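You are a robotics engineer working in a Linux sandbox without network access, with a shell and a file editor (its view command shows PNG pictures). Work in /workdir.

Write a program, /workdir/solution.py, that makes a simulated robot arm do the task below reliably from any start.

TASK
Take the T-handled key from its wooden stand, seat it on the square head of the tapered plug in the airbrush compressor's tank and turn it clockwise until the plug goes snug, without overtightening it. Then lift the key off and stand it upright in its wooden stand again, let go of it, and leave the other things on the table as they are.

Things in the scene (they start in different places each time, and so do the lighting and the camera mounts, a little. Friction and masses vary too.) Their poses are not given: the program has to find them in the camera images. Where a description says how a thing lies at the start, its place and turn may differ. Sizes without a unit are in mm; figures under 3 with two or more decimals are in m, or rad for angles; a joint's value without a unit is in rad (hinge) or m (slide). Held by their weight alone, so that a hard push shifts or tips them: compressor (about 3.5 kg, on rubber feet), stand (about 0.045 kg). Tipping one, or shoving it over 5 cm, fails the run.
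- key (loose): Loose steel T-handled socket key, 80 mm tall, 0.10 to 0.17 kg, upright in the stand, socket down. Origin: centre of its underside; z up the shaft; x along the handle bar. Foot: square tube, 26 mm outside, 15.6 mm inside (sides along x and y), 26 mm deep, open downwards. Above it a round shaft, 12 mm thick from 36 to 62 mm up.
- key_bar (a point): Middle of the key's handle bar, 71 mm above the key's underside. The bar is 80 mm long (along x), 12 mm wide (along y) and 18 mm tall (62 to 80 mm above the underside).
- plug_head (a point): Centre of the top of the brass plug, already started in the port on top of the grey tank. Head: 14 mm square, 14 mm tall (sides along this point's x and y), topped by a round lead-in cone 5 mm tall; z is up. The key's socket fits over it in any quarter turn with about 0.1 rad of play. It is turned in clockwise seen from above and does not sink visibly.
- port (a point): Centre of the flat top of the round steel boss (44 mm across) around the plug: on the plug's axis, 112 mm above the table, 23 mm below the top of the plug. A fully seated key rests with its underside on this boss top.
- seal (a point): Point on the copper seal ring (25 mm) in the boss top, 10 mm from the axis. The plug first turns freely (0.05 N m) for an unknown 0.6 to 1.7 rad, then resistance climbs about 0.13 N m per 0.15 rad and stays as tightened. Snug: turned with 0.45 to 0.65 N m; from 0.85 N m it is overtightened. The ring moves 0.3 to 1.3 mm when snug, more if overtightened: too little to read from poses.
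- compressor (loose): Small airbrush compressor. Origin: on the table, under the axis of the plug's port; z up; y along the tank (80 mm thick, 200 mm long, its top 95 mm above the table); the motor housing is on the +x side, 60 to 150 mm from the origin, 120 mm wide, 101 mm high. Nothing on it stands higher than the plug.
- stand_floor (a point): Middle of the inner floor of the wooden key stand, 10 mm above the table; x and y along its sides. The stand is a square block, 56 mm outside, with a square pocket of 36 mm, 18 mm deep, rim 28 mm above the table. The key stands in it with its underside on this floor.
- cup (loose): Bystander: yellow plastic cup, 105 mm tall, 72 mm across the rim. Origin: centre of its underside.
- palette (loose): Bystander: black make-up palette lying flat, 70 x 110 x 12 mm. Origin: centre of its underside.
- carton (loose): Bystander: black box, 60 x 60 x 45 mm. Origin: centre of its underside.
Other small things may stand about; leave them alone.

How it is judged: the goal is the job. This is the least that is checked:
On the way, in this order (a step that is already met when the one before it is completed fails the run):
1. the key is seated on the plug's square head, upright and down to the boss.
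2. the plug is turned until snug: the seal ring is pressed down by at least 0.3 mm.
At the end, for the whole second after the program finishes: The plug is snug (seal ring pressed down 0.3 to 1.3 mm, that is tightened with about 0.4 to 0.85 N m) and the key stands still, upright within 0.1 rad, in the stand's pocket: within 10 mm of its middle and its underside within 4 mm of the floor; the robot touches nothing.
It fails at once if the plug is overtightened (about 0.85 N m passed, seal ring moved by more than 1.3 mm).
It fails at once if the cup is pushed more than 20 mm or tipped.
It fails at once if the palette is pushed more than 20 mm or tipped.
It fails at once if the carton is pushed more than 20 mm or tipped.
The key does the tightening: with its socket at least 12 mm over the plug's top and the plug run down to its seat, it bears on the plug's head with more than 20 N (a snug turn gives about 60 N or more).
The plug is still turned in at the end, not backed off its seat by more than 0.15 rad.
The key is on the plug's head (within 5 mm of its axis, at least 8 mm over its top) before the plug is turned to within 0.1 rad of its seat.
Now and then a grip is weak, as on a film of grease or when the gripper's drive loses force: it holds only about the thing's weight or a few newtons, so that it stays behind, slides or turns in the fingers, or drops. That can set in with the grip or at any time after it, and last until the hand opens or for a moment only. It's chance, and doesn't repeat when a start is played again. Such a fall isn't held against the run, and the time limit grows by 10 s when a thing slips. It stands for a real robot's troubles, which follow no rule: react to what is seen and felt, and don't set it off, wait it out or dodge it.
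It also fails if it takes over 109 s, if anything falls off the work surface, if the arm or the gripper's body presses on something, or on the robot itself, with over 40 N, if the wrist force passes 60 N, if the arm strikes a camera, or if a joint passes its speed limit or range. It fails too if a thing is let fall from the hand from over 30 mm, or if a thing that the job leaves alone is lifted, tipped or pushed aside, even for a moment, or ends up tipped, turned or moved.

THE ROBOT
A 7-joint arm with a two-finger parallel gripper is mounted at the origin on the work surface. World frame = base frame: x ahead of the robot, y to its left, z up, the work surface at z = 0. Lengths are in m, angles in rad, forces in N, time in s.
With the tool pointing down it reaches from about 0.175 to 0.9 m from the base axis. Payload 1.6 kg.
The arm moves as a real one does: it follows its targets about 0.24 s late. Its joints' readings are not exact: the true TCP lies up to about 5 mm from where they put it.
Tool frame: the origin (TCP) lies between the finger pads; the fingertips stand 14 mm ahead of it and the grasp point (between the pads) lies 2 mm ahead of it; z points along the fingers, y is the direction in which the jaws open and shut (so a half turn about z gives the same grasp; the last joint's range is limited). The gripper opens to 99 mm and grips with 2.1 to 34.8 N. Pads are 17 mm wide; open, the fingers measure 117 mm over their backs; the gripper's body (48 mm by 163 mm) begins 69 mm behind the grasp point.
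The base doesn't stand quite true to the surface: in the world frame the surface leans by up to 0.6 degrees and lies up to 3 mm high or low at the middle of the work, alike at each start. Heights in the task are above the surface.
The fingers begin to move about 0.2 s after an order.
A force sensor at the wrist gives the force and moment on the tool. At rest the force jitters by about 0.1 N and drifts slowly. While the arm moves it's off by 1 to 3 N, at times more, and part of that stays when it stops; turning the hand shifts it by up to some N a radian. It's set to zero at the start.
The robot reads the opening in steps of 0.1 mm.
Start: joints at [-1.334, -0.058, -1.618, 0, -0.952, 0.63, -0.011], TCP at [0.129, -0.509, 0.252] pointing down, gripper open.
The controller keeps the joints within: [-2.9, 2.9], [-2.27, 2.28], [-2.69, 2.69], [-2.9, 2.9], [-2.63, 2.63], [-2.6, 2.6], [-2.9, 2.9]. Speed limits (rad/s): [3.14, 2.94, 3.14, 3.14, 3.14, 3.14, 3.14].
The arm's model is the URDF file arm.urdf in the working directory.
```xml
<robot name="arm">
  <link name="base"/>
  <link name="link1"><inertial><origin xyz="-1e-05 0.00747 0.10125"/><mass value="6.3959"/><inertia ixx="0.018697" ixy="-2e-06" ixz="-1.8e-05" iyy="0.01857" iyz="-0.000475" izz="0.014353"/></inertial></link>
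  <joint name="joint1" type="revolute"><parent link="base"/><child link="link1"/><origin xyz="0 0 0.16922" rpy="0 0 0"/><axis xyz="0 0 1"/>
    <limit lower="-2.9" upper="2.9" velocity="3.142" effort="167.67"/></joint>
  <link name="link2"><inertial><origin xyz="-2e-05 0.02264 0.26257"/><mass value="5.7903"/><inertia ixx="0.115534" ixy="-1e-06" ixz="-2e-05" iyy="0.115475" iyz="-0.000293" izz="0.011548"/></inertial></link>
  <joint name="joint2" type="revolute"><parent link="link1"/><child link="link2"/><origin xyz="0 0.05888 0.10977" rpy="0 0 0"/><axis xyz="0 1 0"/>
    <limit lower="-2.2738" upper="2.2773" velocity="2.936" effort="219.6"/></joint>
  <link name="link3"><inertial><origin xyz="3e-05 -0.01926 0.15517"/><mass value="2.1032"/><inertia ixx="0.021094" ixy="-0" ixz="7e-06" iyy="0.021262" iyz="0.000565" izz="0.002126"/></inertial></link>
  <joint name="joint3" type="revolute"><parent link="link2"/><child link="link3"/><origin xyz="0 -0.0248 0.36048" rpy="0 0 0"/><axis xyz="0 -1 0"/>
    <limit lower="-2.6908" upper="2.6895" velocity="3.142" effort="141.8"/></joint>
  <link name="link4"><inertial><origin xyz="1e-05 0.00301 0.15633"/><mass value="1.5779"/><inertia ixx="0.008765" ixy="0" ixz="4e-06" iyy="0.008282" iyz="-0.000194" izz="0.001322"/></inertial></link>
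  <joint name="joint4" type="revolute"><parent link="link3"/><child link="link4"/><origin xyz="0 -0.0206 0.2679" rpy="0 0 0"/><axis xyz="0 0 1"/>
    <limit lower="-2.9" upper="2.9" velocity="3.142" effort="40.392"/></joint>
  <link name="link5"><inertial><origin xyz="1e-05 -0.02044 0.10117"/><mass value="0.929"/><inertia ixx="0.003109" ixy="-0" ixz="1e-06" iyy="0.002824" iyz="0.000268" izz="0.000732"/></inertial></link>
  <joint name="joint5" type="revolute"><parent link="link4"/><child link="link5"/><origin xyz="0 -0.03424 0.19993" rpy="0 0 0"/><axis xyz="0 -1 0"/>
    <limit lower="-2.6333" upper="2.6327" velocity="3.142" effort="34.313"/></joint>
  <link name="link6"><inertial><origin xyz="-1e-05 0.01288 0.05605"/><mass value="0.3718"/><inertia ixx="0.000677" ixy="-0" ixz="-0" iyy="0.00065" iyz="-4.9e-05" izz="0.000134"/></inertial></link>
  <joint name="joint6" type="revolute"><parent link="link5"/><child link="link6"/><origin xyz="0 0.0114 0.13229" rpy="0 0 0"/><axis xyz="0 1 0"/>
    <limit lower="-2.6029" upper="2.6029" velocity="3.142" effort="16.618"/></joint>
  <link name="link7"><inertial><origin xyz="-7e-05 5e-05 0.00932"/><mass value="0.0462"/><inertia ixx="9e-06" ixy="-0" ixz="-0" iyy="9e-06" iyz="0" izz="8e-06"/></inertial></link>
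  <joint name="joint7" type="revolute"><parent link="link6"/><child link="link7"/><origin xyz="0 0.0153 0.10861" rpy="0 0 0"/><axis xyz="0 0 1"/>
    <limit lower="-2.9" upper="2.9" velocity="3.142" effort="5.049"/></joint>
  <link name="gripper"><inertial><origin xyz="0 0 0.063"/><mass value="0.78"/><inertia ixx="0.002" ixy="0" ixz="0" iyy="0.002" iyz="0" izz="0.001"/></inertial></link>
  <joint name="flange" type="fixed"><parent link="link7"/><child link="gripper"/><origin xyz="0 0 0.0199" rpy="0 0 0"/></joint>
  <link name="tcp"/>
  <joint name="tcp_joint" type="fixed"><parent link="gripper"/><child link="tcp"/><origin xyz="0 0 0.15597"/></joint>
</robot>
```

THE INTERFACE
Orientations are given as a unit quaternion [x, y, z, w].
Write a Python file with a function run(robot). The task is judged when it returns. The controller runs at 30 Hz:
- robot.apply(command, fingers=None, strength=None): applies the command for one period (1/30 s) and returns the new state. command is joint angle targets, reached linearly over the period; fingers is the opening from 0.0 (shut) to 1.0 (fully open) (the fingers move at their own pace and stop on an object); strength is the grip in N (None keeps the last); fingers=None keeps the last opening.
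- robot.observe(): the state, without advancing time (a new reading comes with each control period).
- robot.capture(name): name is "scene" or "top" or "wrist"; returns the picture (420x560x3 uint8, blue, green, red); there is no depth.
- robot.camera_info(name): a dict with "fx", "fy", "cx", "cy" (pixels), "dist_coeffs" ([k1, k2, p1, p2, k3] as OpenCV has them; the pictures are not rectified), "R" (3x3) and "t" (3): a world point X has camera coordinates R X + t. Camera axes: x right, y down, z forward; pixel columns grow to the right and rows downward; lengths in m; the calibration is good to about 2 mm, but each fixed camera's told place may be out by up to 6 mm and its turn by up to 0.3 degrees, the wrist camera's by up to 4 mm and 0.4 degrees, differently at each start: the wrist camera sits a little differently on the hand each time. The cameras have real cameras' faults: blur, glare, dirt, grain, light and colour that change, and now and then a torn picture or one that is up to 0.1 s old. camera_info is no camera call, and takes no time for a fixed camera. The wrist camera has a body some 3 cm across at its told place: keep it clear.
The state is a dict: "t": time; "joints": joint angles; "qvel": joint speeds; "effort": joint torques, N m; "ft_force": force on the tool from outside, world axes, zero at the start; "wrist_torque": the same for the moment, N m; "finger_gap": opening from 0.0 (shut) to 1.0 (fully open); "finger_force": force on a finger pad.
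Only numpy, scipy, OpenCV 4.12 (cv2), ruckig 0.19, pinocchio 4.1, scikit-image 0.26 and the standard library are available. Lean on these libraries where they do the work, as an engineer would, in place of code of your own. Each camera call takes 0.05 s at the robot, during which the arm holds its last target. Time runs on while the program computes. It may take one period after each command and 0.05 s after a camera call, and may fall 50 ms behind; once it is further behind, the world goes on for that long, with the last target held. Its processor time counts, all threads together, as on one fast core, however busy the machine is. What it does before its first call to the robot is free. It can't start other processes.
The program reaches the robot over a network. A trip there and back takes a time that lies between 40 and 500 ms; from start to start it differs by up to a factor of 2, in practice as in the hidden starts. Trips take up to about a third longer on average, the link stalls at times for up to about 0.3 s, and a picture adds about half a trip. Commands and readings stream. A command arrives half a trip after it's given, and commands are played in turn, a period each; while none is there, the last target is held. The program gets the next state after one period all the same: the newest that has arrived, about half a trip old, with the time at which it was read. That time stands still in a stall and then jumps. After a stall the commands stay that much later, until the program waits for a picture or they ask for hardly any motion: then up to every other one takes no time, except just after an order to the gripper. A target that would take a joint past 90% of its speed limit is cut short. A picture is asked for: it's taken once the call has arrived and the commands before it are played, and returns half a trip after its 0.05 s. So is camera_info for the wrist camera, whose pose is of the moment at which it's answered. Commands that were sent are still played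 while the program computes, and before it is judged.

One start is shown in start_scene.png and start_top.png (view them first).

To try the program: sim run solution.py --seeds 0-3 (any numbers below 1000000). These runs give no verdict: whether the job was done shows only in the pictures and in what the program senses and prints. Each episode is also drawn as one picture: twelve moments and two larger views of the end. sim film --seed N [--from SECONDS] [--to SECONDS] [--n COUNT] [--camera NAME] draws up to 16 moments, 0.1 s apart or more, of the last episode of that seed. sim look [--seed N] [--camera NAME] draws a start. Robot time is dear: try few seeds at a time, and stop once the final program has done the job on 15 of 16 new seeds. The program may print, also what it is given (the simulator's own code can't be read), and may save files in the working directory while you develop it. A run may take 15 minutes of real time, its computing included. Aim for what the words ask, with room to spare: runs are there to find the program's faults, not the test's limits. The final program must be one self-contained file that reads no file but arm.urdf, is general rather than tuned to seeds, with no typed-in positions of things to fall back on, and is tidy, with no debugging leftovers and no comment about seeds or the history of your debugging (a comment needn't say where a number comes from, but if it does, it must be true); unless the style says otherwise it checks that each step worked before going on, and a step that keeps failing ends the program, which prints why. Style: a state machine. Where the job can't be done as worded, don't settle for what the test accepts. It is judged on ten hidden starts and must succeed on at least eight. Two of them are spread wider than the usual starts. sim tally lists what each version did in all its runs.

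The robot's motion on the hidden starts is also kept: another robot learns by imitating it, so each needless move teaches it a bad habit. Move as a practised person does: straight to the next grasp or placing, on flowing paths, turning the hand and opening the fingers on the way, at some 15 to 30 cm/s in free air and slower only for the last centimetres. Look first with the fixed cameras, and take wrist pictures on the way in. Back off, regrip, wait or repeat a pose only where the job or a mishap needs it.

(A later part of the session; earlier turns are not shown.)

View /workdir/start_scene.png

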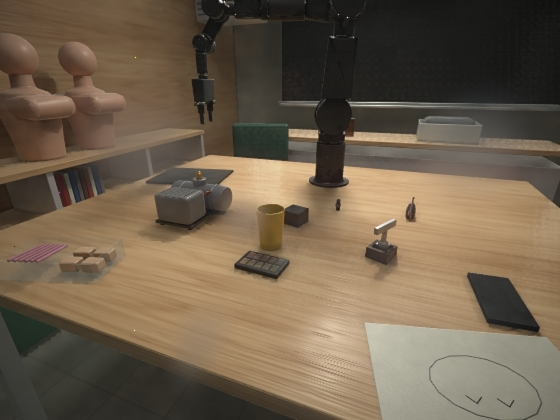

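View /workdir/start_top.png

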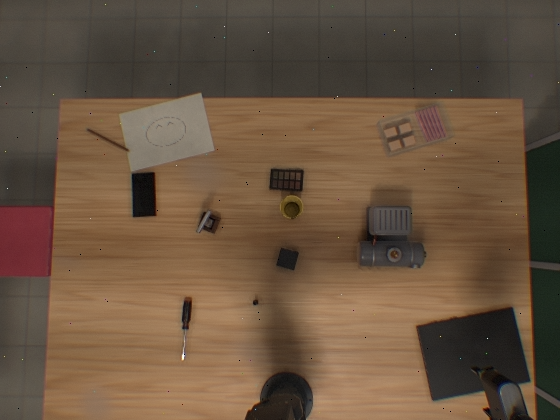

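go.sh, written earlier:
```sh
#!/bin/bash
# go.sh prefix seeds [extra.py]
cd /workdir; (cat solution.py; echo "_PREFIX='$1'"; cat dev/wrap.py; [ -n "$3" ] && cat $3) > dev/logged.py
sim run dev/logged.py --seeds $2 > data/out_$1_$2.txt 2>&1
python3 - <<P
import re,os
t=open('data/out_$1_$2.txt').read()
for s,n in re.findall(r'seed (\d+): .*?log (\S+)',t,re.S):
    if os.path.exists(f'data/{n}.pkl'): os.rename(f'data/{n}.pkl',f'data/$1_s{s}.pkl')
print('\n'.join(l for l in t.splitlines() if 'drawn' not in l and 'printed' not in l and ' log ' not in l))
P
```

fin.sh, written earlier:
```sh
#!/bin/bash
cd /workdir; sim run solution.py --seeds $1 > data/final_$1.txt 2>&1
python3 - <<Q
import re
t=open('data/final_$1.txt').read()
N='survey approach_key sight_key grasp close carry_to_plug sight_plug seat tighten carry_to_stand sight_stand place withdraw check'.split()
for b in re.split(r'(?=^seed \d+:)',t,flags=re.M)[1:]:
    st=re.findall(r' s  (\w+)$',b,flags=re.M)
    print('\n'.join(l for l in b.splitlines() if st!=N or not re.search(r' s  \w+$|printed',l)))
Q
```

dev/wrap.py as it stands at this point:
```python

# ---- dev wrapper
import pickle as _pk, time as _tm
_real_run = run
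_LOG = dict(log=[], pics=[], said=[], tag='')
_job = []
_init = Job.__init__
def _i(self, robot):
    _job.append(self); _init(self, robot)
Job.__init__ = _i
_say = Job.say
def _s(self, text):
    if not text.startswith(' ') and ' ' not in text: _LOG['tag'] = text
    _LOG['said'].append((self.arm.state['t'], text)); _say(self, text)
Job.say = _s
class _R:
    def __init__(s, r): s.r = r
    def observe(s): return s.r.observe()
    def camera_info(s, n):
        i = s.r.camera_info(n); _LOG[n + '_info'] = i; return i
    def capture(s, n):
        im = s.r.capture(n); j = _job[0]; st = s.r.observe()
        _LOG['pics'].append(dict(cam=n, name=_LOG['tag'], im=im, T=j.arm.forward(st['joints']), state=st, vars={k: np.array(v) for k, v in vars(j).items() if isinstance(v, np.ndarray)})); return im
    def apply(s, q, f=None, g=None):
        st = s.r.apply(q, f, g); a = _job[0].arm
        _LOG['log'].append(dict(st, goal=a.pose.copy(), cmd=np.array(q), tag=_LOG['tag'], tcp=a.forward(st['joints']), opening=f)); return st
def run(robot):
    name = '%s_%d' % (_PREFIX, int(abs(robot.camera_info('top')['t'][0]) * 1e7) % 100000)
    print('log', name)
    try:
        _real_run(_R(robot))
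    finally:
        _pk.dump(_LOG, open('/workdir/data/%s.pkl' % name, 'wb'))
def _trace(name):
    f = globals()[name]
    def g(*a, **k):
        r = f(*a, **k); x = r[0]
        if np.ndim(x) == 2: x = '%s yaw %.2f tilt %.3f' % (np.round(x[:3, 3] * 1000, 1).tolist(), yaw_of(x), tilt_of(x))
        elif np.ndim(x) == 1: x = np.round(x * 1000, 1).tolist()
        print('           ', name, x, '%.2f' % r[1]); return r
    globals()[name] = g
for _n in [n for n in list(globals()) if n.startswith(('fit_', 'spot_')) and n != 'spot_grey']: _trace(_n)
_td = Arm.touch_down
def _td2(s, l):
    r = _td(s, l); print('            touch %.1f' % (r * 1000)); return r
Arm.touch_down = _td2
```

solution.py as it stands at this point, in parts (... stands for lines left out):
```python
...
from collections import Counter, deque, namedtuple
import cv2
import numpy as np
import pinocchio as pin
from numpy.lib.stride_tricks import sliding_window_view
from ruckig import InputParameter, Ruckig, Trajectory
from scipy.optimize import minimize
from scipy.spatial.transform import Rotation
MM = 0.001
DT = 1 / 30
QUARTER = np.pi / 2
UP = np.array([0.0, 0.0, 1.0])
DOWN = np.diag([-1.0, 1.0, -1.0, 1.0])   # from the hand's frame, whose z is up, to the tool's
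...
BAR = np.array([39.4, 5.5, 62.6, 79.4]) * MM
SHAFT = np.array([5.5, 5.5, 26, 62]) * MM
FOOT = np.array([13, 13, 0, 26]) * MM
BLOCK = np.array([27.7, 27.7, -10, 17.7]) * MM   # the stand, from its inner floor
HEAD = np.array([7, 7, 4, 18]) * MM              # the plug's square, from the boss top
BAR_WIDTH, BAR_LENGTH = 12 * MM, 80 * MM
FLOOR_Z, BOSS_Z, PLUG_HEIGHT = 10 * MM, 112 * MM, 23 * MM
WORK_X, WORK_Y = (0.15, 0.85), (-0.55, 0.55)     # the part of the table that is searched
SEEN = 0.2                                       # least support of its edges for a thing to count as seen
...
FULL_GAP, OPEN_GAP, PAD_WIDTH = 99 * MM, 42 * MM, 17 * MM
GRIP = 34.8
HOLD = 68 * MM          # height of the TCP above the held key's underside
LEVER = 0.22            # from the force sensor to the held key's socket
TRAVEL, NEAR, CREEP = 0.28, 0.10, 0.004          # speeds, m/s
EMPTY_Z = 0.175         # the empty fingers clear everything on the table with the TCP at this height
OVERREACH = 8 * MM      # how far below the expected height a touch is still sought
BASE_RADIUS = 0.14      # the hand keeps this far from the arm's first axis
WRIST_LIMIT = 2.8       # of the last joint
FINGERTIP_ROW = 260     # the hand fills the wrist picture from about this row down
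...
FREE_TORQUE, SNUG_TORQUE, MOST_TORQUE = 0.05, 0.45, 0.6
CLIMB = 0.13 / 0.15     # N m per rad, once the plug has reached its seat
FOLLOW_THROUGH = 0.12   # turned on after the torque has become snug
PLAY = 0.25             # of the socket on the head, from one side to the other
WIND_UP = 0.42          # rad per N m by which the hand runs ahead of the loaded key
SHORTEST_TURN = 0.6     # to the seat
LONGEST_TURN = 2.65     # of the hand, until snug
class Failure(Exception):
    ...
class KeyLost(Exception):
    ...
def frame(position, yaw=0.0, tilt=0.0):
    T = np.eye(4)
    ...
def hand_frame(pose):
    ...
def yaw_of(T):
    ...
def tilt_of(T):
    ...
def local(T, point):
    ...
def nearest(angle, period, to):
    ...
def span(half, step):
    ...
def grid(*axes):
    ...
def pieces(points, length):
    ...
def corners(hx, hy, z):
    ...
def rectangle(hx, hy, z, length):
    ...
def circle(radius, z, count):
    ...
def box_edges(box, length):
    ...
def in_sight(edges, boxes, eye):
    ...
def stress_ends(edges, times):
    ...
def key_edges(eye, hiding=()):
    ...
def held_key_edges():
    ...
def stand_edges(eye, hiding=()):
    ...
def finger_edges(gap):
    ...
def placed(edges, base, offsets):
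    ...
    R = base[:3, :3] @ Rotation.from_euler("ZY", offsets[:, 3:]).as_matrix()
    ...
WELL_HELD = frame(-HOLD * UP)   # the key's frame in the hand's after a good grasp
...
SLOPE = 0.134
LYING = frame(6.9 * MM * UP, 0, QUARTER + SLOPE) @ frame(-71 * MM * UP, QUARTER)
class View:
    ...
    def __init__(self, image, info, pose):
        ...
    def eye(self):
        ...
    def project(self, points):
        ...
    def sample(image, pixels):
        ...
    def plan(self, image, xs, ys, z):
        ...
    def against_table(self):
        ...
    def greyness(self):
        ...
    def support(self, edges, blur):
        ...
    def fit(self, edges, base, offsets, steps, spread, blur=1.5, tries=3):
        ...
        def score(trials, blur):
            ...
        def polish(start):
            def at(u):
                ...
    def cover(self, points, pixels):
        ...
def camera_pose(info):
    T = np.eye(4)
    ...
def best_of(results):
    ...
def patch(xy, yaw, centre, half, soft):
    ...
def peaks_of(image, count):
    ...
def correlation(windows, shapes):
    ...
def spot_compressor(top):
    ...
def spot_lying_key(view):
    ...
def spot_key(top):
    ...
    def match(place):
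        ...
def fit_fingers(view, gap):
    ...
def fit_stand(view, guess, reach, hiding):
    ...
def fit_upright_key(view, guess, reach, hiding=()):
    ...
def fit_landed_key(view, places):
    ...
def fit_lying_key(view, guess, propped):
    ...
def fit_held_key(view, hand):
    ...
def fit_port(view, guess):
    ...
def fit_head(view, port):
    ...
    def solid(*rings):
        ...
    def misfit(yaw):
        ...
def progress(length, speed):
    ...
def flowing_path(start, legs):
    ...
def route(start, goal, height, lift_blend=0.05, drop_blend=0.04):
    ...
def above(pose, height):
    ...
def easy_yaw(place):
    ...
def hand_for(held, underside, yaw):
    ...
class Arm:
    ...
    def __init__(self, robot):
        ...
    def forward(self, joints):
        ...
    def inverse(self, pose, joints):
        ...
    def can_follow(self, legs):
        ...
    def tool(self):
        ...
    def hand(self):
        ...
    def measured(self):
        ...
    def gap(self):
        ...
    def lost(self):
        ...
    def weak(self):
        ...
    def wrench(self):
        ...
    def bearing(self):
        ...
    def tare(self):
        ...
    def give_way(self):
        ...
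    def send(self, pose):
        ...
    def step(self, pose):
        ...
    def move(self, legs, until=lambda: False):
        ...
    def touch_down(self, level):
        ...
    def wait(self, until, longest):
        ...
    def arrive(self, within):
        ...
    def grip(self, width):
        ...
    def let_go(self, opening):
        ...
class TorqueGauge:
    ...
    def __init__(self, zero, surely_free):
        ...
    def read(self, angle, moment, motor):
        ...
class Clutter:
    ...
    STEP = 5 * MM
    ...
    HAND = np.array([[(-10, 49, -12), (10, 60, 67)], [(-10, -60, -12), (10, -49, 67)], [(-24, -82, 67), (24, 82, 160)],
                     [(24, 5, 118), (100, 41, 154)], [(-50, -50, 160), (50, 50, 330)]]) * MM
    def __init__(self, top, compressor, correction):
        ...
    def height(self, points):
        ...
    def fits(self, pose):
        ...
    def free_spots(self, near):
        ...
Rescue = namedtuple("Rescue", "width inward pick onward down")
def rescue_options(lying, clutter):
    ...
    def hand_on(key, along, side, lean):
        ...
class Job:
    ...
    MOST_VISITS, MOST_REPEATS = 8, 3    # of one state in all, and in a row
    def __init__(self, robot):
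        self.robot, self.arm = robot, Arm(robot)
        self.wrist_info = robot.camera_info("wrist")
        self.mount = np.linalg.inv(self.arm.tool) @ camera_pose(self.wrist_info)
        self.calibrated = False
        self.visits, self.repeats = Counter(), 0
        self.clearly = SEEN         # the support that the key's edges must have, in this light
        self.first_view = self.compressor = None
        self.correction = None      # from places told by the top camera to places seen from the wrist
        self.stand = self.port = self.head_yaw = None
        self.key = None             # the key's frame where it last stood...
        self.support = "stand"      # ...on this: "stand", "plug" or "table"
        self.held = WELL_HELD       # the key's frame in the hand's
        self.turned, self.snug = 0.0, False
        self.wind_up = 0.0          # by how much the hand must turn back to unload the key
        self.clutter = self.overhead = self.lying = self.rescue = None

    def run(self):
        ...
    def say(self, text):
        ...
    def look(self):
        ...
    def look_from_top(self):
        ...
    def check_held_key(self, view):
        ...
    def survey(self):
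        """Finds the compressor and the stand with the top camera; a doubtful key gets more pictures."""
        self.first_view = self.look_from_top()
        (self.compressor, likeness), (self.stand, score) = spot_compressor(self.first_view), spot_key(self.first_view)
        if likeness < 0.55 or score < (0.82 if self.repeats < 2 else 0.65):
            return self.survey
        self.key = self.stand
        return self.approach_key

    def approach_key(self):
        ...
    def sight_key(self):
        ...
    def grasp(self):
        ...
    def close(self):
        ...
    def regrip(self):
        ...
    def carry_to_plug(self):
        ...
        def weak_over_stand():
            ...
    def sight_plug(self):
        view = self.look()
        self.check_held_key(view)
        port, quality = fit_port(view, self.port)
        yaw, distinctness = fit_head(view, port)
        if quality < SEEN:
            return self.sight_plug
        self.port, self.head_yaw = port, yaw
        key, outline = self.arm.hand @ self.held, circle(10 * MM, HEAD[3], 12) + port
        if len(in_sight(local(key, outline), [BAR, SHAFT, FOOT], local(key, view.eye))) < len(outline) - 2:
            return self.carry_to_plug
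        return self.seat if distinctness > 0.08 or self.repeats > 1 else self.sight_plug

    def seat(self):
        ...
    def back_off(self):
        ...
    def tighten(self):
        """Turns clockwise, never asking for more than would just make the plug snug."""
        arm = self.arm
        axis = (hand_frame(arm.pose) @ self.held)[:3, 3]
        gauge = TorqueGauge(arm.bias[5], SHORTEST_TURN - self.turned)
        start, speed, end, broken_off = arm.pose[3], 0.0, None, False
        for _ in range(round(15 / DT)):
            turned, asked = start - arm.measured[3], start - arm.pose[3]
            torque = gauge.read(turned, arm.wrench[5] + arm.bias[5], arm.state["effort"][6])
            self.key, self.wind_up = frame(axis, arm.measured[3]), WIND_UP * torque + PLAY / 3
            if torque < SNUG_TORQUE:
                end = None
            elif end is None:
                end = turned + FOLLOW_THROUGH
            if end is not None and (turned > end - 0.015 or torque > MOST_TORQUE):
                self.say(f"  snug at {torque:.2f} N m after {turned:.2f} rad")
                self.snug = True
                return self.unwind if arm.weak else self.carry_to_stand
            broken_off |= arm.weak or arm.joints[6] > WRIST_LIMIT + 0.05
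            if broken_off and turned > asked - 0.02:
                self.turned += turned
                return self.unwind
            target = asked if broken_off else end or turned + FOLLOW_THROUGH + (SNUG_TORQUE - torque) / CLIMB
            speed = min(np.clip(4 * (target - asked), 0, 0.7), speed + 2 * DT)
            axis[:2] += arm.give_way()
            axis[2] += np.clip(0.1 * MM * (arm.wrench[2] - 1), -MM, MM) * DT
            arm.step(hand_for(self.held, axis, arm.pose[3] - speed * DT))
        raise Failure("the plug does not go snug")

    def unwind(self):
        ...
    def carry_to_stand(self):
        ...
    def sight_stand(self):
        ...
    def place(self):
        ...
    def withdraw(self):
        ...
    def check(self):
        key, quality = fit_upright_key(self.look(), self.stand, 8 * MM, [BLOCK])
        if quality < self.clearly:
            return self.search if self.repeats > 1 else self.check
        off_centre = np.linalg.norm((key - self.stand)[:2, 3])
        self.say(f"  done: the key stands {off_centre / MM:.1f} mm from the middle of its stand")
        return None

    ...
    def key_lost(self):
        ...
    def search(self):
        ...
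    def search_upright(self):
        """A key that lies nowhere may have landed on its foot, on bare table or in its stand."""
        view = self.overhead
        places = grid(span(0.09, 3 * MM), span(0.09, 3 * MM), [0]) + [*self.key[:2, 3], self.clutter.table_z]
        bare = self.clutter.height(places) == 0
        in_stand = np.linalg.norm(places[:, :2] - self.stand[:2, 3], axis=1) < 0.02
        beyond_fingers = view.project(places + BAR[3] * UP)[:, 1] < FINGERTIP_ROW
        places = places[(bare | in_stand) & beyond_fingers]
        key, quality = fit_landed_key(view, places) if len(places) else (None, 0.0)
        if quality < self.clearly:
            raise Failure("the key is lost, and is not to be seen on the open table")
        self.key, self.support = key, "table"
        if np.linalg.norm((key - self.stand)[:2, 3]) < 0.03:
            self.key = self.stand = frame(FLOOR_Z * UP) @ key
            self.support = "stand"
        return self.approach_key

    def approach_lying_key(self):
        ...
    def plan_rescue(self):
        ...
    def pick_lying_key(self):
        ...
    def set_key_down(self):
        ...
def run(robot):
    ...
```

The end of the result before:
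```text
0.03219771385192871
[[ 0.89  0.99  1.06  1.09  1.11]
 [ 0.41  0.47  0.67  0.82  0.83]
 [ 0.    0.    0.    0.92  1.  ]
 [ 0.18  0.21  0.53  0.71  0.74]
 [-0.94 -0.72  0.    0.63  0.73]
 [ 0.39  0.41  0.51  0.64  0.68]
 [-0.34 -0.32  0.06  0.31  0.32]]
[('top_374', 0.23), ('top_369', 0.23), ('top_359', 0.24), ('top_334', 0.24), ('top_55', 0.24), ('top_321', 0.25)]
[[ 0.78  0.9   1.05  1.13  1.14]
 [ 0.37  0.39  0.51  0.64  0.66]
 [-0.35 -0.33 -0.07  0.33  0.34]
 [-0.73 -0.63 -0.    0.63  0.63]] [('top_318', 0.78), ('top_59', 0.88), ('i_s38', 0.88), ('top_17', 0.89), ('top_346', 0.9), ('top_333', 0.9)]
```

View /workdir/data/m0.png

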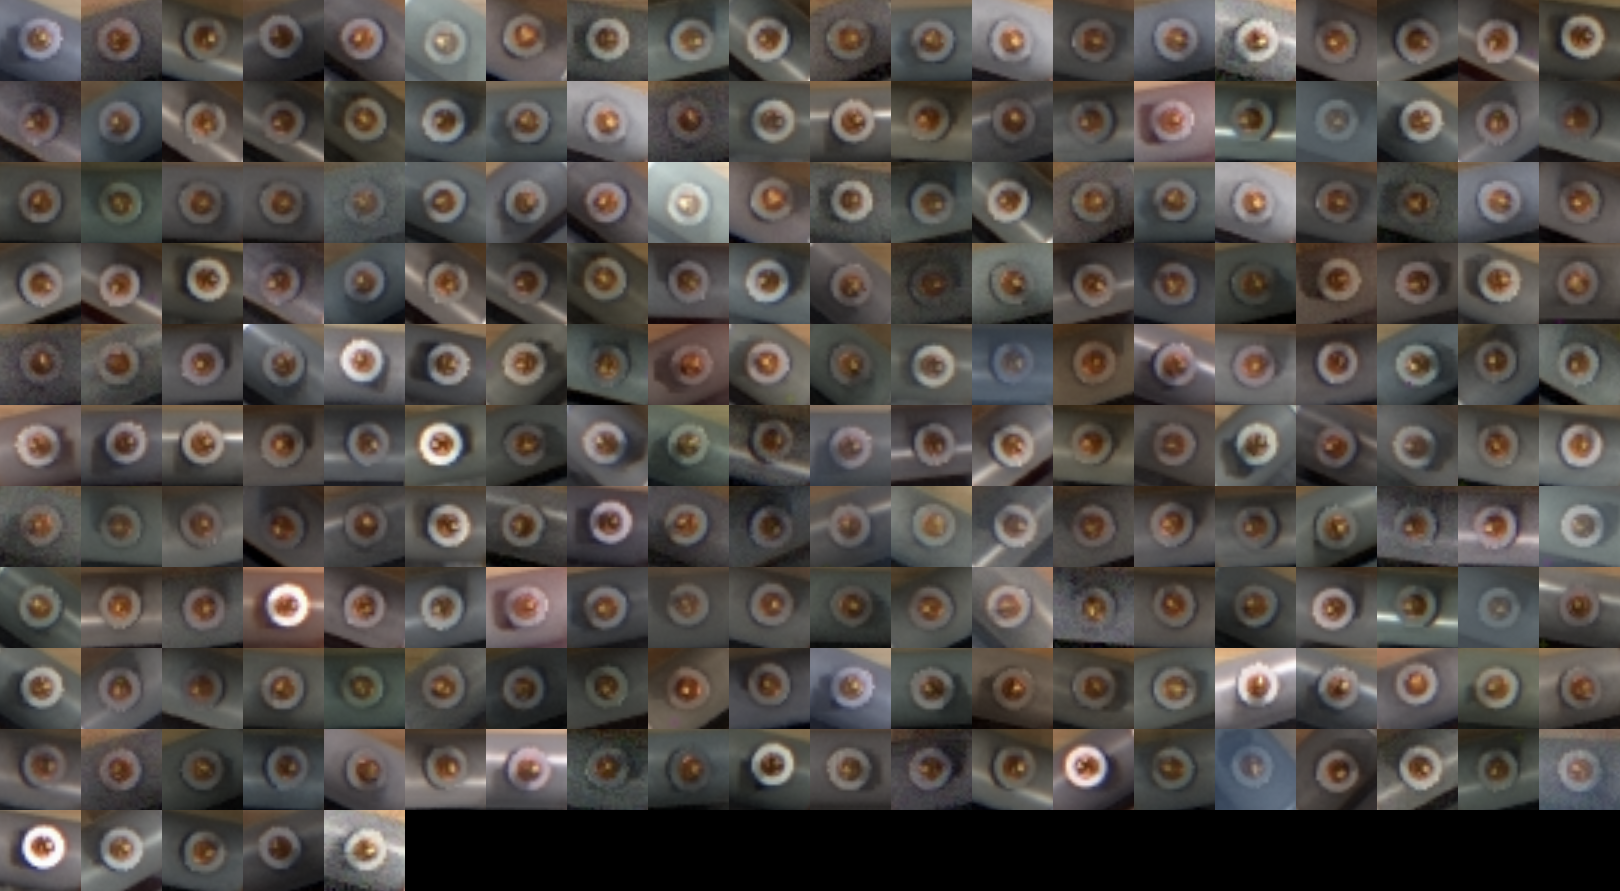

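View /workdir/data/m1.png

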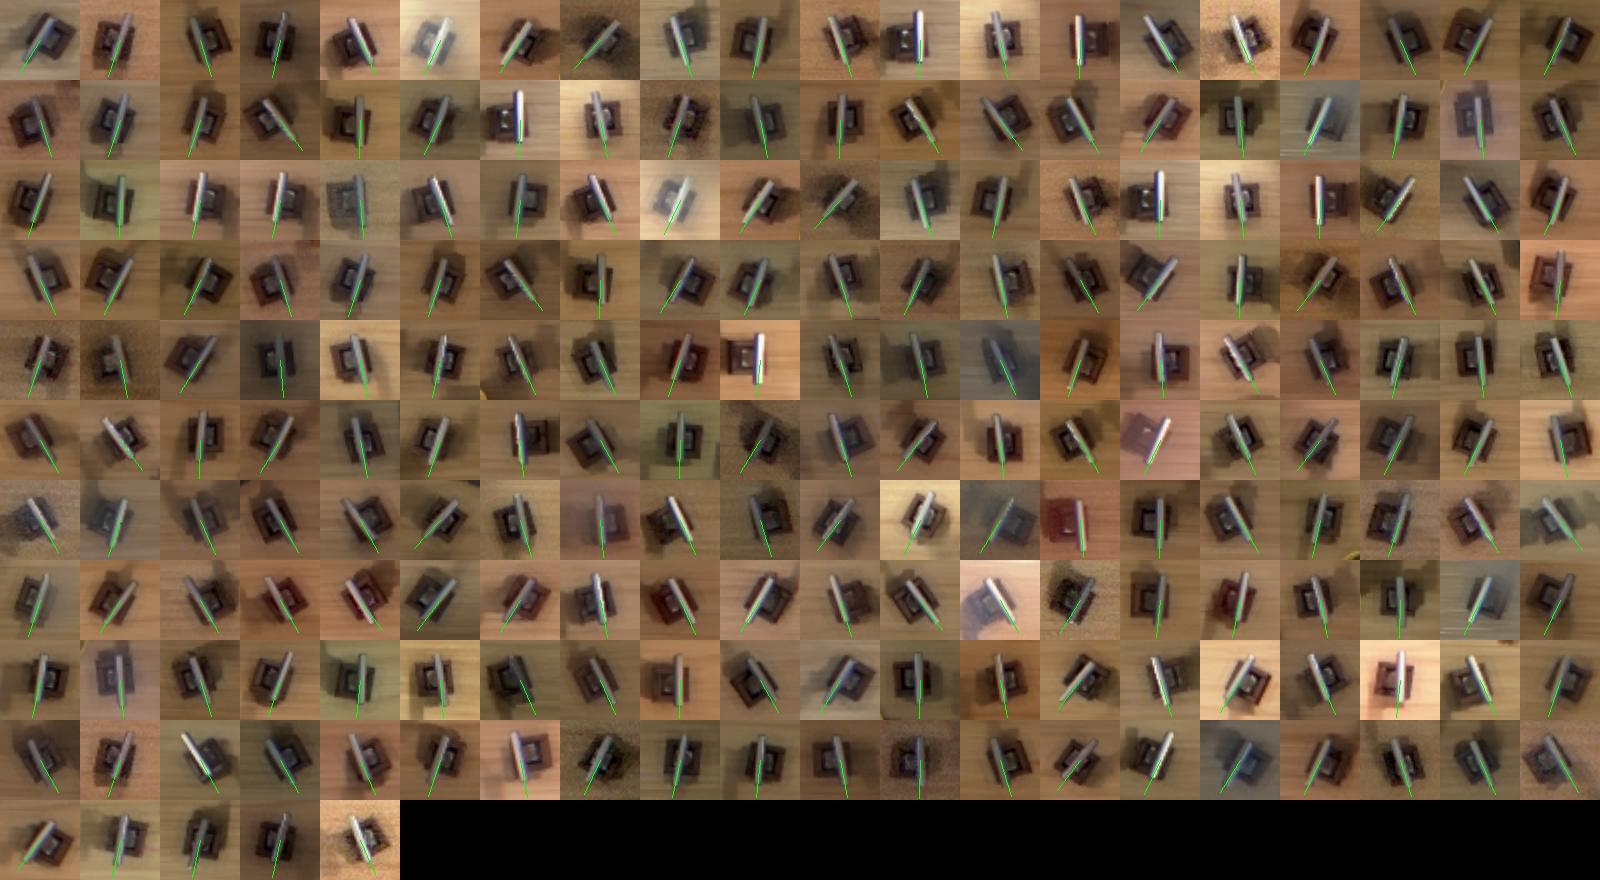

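```bash
cd /workdir && cat > dev/t12.py <<'P'
import sys; sys.path.insert(0,'.')
from solution import *
import pickle,glob
rng=np.random.default_rng(0); T=[];F=[]
for f in sorted(glob.glob('data/[a-n]_s*.pkl')):
    D=pickle.load(open(f,'rb')); ks=[p for p in D['pics'] if p['name']=='sight_key']; ps=[p for p in D['pics'] if p['name']=='sight_plug']
    if not ps or 'port' not in ps[0]['vars']: continue
    p=ps[0]; V=p['vars']; k=ks[0]
    kq=fit_upright_key(View(k['im'],D['wrist_info'],k['T']@V['mount']),V['stand'],8*MM,[BLOCK])[1]
    v=View(p['im'],D['wrist_info'],p['T']@V['mount']); port,q=fit_port(v,V['port']); d=fit_head(v,port)[1]; T.append((kq,q,q/kq,d,np.linalg.norm((port-V['port'])[:2])*1000))
    for i in range(4):
        a=rng.uniform(0,6.28); fp,fq=fit_port(v,port+rng.uniform(.065,.09)*np.array([np.cos(a),np.sin(a),0]))
        try: F.append((fq,fq/kq,fit_head(v,fp)[1]))
        except Exception as e: print(f,e)
T,F=np.array(T),np.array(F); print(len(T)); print(np.sort(T,0)[[0,1,2,-1]].round(2)); print(np.percentile(F,[50,90,97,100],axis=0).round(2)); print(((F[:,1]>.7)&(F[:,2]>.12)).mean(),((F[:,1]>.7)&(F[:,2]>.08)).mean(), (F[:,1]>.7).mean())
P
python3 dev/t12.py 2>&1 | tail -20
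```

```text
33
[[ 0.38  0.47  0.95  0.16  0.72]
 [ 0.38  0.48  0.95  0.21  1.21]
 [ 0.45  0.5   0.97  0.25  2.24]
 [ 0.6   0.67  1.33  0.46 10.46]]
[[0.19 0.37 0.08]
 [0.26 0.49 0.2 ]
 [0.28 0.55 0.37]
 [0.32 0.65 0.44]]
0.0 0.0 0.0
```

```bash
cd /workdir && python3 - <<'P'
s=open('solution.py').read()
def rep(a,b):
    global s
    assert s.count(a)==1,a
    s=s.replace(a,b)
rep('''        yaw, distinctness = fit_head(view, port)
        if quality < SEEN:
            return self.sight_plug
        self.port, self.head_yaw = port, yaw
''','''        if quality < self.clearly:
            return self.sight_plug
        self.port, (self.head_yaw, distinctness) = port, fit_head(view, port)
''')
rep("# the support that the key's edges must have, in this light","# the support that the key's or plug's edges must have, in this light")
rep('''        """Finds the compressor and the stand with the top camera; a doubtful key gets more pictures."""''','''        """Finds the compressor and the stand with the top camera; a doubtful match gets more pictures."""''')
rep("        if likeness < 0.55 or score < (0.82 if self.repeats < 2 else 0.65):","        if min(likeness, score) < (0.82 if self.repeats < 2 else 0.65):")
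rep('''            broken_off |= arm.weak''','''            if torque < 3 * FREE_TORQUE and turned > max(2 * PLAY, np.pi - self.turned):
                raise Failure("the key has gone half a turn without meeting the plug's resistance")
            broken_off |= arm.weak''')
open('solution.py','w').write(s)
P
awk 'length>120{print FILENAME":"FNR": "length}' solution.py; grep -n "spot_grey" solution.py; sed -i "s/ and n != 'spot_grey'//" dev/wrap.py; python3 dev/t7.py | awk '{print $1,$(NF-1)}' | tr '\n' ' '; dev/go.sh q 211-211 | grep -v "fit_fin"
```

```text
data/c_s21.pkl 0.53 data/c_s22.pkl 0.67 data/c_s23.pkl 0.84 data/c_s24.pkl 0.54 data/c_s25.pkl 0.86 data/c_s26.pkl 0.51 data/c_s27.pkl 0.90 data/c_s28.pkl 0.60 data/c_s29.pkl 0.61 data/c_s30.pkl 0.57 data/f_s31.pkl 0.75 data/f_s32.pkl 0.83 data/f_s32.pkl 0.94 data/f_s33.pkl 0.67 data/f_s33.pkl 0.54 data/f_s33.pkl 0.60 data/i_s37.pkl 0.61 data/i_s37.pkl 0.54 data/i_s37.pkl 0.53 data/i_s38.pkl 0.90 seed 211: ran (31.05 s, 0.85 s of it while the program computed)
  peaks (forces smoothed over 0.04 s; joint_speed as a share of its limit): {'wrist_N': 9.14, 'joint_speed': 0.25}
      0.1 s  survey
                spot_compressor [555.0, -118.0, 0.0] yaw 0.31 tilt -0.000 1.05
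                spot_key [546.0, 338.0, 10.0] yaw 0.10 tilt -0.000 1.02
      0.5 s  approach_key
      4.6 s  sight_key
                fit_stand [553.3, 340.5, 4.0] yaw 0.05 tilt -0.000 0.47
                fit_upright_key [553.6, 342.1, 4.0] yaw 0.04 tilt -0.000 0.48
      5.6 s  grasp
      6.8 s  close
      7.6 s  carry_to_plug
     10.5 s  sight_plug
                fit_held_key [-0.1, -0.2, -65.9] yaw -0.00 tilt 0.002 0.53
                fit_port [559.6, -119.7, 104.3] 0.51
                fit_head 0.22907446432425574 0.27
     11.6 s  seat
     15.7 s  tighten
     19.7 s    snug at 0.51 N m after 1.96 rad
     19.7 s  carry_to_stand
     23.8 s  sight_stand
                fit_held_key [-0.8, 0.2, -67.7] yaw 0.00 tilt 0.003 0.49
                fit_stand [552.6, 340.5, 3.6] yaw 0.05 tilt -0.000 0.45
     24.5 s  place
                touch 0.0
     27.8 s  withdraw
     29.1 s  check
                fit_upright_key [551.6, 341.2, 4.0] yaw 0.01 tilt -0.000 0.50
     29.7 s    done: the key stands 1.1 mm from the middle of its stand
1 run
```

```bash
cd /workdir && md5sum solution.py; dev/fin.sh 400-403 | grep -v drawn; dev/fin.sh 404-407 | grep -v drawn
```

```text
8f727f6298f05a3e2ae9e81acecc066a  solution.py
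seed 400: ran (28.31 s, 0.83 s of it while the program computed)
  peaks (forces smoothed over 0.04 s; joint_speed as a share of its limit): {'wrist_N': 11.01, 'joint_speed': 0.33}
     17.4 s    snug at 0.50 N m after 2.10 rad
     26.9 s    done: the key stands 0.9 mm from the middle of its stand
seed 401: ran (32.44 s, 0.8 s of it while the program computed)
  peaks (forces smoothed over 0.04 s; joint_speed as a share of its limit): {'wrist_N': 10.77, 'joint_speed': 0.26}
     20.2 s    snug at 0.53 N m after 1.71 rad
     31.1 s    done: the key stands 0.7 mm from the middle of its stand
seed 402: ran (34.42 s, 1.07 s of it while the program computed)
  peaks (forces smoothed over 0.04 s; joint_speed as a share of its limit): {'wrist_N': 10.01, 'joint_speed': 0.3}
  printed:
      0.1 s  survey
      0.5 s  approach_key
      2.8 s  sight_key
      3.9 s  grasp
      5.2 s  close
      5.9 s  carry_to_plug
      6.3 s    the grip is weak
      6.3 s  carry_to_stand
      7.3 s  key_lost
      7.3 s  approach_key
      7.7 s  sight_key
      8.2 s  grasp
      9.4 s  close
     10.2 s  carry_to_plug
     13.2 s  sight_plug
     13.9 s  seat
     18.5 s  tighten
     23.0 s    snug at 0.53 N m after 2.29 rad
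     23.0 s  carry_to_stand
     27.2 s  sight_stand
     28.0 s  place
     31.1 s  withdraw
     32.4 s  check
     33.0 s    done: the key stands 1.0 mm from the middle of its stand
seed 403: ran (29.96 s, 0.82 s of it while the program computed)
  peaks (forces smoothed over 0.04 s; joint_speed as a share of its limit): {'wrist_N': 11.0, 'joint_speed': 0.36}
     18.3 s    snug at 0.49 N m after 2.09 rad
     28.6 s    done: the key stands 0.7 mm from the middle of its stand
4 run
seed 404: ran (31.58 s, 0.81 s of it while the program computed)
  peaks (forces smoothed over 0.04 s; joint_speed as a share of its limit): {'wrist_N': 9.04, 'joint_speed': 0.34}
     20.4 s    snug at 0.51 N m after 2.15 rad
     30.2 s    done: the key stands 0.7 mm from the middle of its stand
seed 405: ran (29.46 s, 0.78 s of it while the program computed)
  peaks (forces smoothed over 0.04 s; joint_speed as a share of its limit): {'wrist_N': 10.25, 'joint_speed': 0.24}
     17.9 s    snug at 0.53 N m after 1.75 rad
     28.1 s    done: the key stands 1.0 mm from the middle of its stand
seed 406: ran (30.74 s, 0.82 s of it while the program computed)
  peaks (forces smoothed over 0.04 s; joint_speed as a share of its limit): {'wrist_N': 9.51, 'joint_speed': 0.25}
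     19.3 s    snug at 0.51 N m after 2.20 rad
     29.4 s    done: the key stands 1.5 mm from the middle of its stand
seed 407: ran (31.53 s, 0.83 s of it while the program computed)
  peaks (forces smoothed over 0.04 s; joint_speed as a share of its limit): {'wrist_N': 10.85, 'joint_speed': 0.25}
     19.5 s    snug at 0.53 N m after 1.58 rad
     30.1 s    done: the key stands 0.5 mm from the middle of its stand
4 run
```

```bash
cd /workdir && dev/fin.sh 408-411 | grep -v drawn; dev/fin.sh 412-415 | grep -v drawn
```

```text
seed 408: ran (30.88 s, 0.78 s of it while the program computed)
  peaks (forces smoothed over 0.04 s; joint_speed as a share of its limit): {'wrist_N': 14.93, 'joint_speed': 0.29}
     19.4 s    snug at 0.51 N m after 1.88 rad
     29.5 s    done: the key stands 0.4 mm from the middle of its stand
seed 409: ran (32.22 s, 0.84 s of it while the program computed)
  peaks (forces smoothed over 0.04 s; joint_speed as a share of its limit): {'wrist_N': 11.69, 'joint_speed': 0.24}
     20.0 s    snug at 0.52 N m after 1.94 rad
     30.8 s    done: the key stands 0.4 mm from the middle of its stand
seed 410: ran (26.98 s, 0.78 s of it while the program computed)
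  peaks (forces smoothed over 0.04 s; joint_speed as a share of its limit): {'wrist_N': 12.15, 'joint_speed': 0.38}
     17.0 s    snug at 0.52 N m after 1.44 rad
     25.6 s    done: the key stands 1.1 mm from the middle of its stand
seed 411: ran (28.82 s, 0.83 s of it while the program computed)
  peaks (forces smoothed over 0.04 s; joint_speed as a share of its limit): {'wrist_N': 11.49, 'joint_speed': 0.5}
     17.7 s    snug at 0.53 N m after 2.18 rad
     27.4 s    done: the key stands 1.1 mm from the middle of its stand
4 run
seed 412: ran (31.47 s, 0.8 s of it while the program computed)
  peaks (forces smoothed over 0.04 s; joint_speed as a share of its limit): {'wrist_N': 9.86, 'joint_speed': 0.35}
     19.9 s    snug at 0.50 N m after 1.91 rad
     30.0 s    done: the key stands 1.5 mm from the middle of its stand
seed 413: ran (31.14 s, 0.79 s of it while the program computed)
  peaks (forces smoothed over 0.04 s; joint_speed as a share of its limit): {'wrist_N': 8.85, 'joint_speed': 0.25}
     19.6 s    snug at 0.49 N m after 1.61 rad
     29.8 s    done: the key stands 0.9 mm from the middle of its stand
seed 414: ran (30.29 s, 0.81 s of it while the program computed)
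  peaks (forces smoothed over 0.04 s; joint_speed as a share of its limit): {'wrist_N': 13.04, 'joint_speed': 0.27}
     18.8 s    snug at 0.48 N m after 1.64 rad
     28.9 s    done: the key stands 0.2 mm from the middle of its stand
seed 415: ran (31.71 s, 0.8 s of it while the program computed)
  peaks (forces smoothed over 0.04 s; joint_speed as a share of its limit): {'wrist_N': 13.9, 'joint_speed': 0.31}
     19.9 s    snug at 0.49 N m after 1.82 rad
     30.3 s    done: the key stands 0.3 mm from the middle of its stand
4 run
```

```bash
cd /workdir && md5sum solution.py; sim tally | tail -14; python3 - <<'P'
import cv2,glob,numpy as np
T=[]
for s in range(400,416):
    im=cv2.imread(glob.glob(f'/workdir/pics/film_*_{s}.png')[0]); a=cv2.resize(im[:225,:300],(300,225)); b=im[450:675,900:1200]; w=cv2.resize(im[675:,:600],(300,225),interpolation=cv2.INTER_AREA)
    cv2.putText(w,str(s),(5,45),0,.8,(0,0,255),2); T.append(np.hstack([a[60:,40:],b[60:,40:],w[20:185,40:260]]))
cv2.imwrite('/workdir/data/m0.png',np.vstack([np.hstack(T[i:i+2]) for i in range(0,16,2)]))
P
```

View /workdir/data/m0.png

```text
8f727f6298f05a3e2ae9e81acecc066a  solution.py
versions 1-12: 45 runs
version 13, dev/logged.py: 1 runs, on seeds 41; peak wrist force 9 N, highest fall 0 mm, largest shift of a thing to be left alone 0 mm
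version 14, dev/logged.py: 1 runs, on seeds 42; peak wrist force 11 N, highest fall 0 mm, largest shift of a thing to be left alone 0 mm
version 15, dev/logged.py: 1 runs, on seeds 43; peak wrist force 12 N, highest fall 0 mm, largest shift of a thing to be left alone 0 mm
version 16, dev/logged.py: 1 runs, on seeds 41; peak wrist force 11 N, highest fall 0 mm, largest shift of a thing to be left alone 0 mm
version 17, dev/logged.py: 1 runs, on seeds 44; peak wrist force 11 N, highest fall 0 mm, largest shift of a thing to be left alone 0 mm
version 18, solution.py: 4 runs, on seeds 100-103; peak wrist force 11 N, highest fall 0 mm, largest shift of a thing to be left alone 0 mm
version 19, dev/logged.py: 1 runs, on seeds 101; peak wrist force 10 N, highest fall 0 mm, largest shift of a thing to be left alone 0 mm
version 20, dev/logged.py: 1 runs, on seeds 101; peak wrist force 10 N, highest fall 0 mm, largest shift of a thing to be left alone 0 mm
version 21, solution.py: 16 runs, on seeds 200-215; peak wrist force 14 N, highest fall 0 mm, largest shift of a thing to be left alone 0 mm
version 22, dev/logged.py: 1 runs, on seeds 211; peak wrist force 2 N, highest fall 0 mm, largest shift of a thing to be left alone 0 mm
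version 23, dev/logged.py: 1 runs, on seeds 211; peak wrist force 9 N, highest fall 0 mm, largest shift of a thing to be left alone 0 mm
version 24, solution.py as it stands: 16 runs, on seeds 400-415; peak wrist force 15 N, highest fall 0 mm, largest shift of a thing to be left alone 0 mm
```

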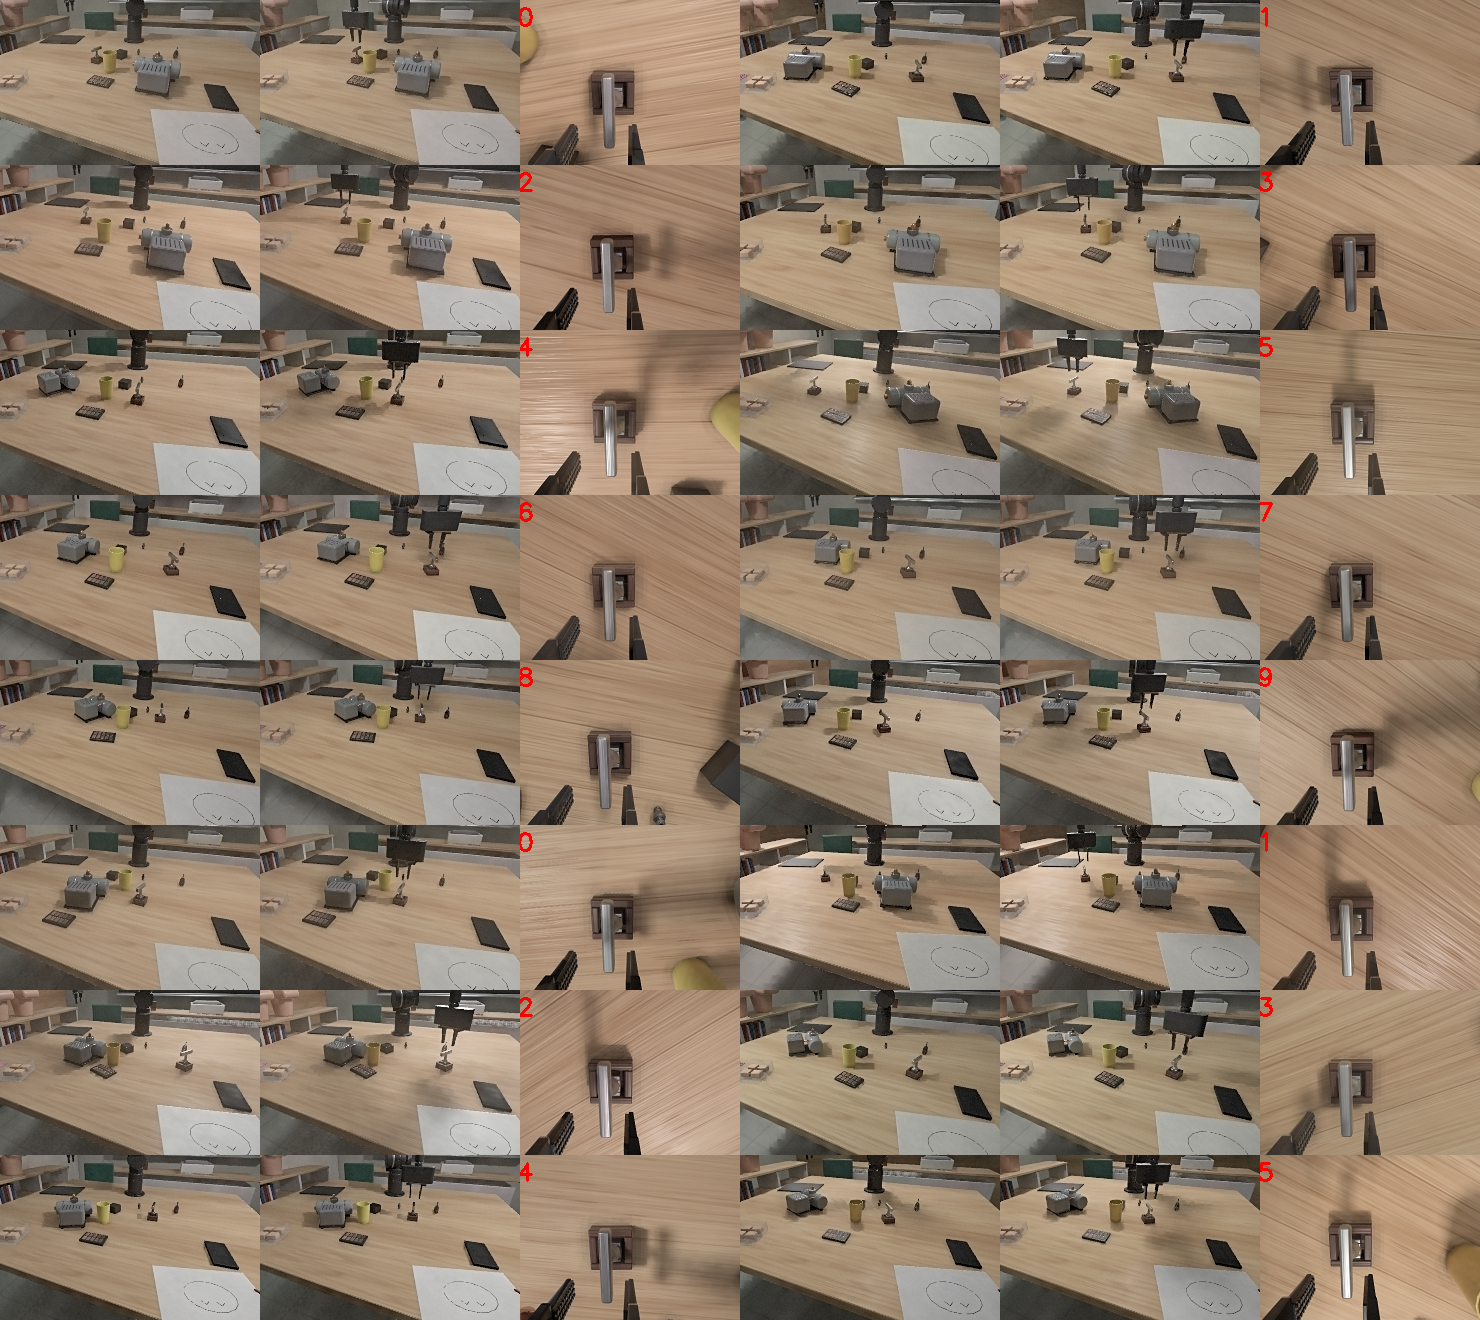

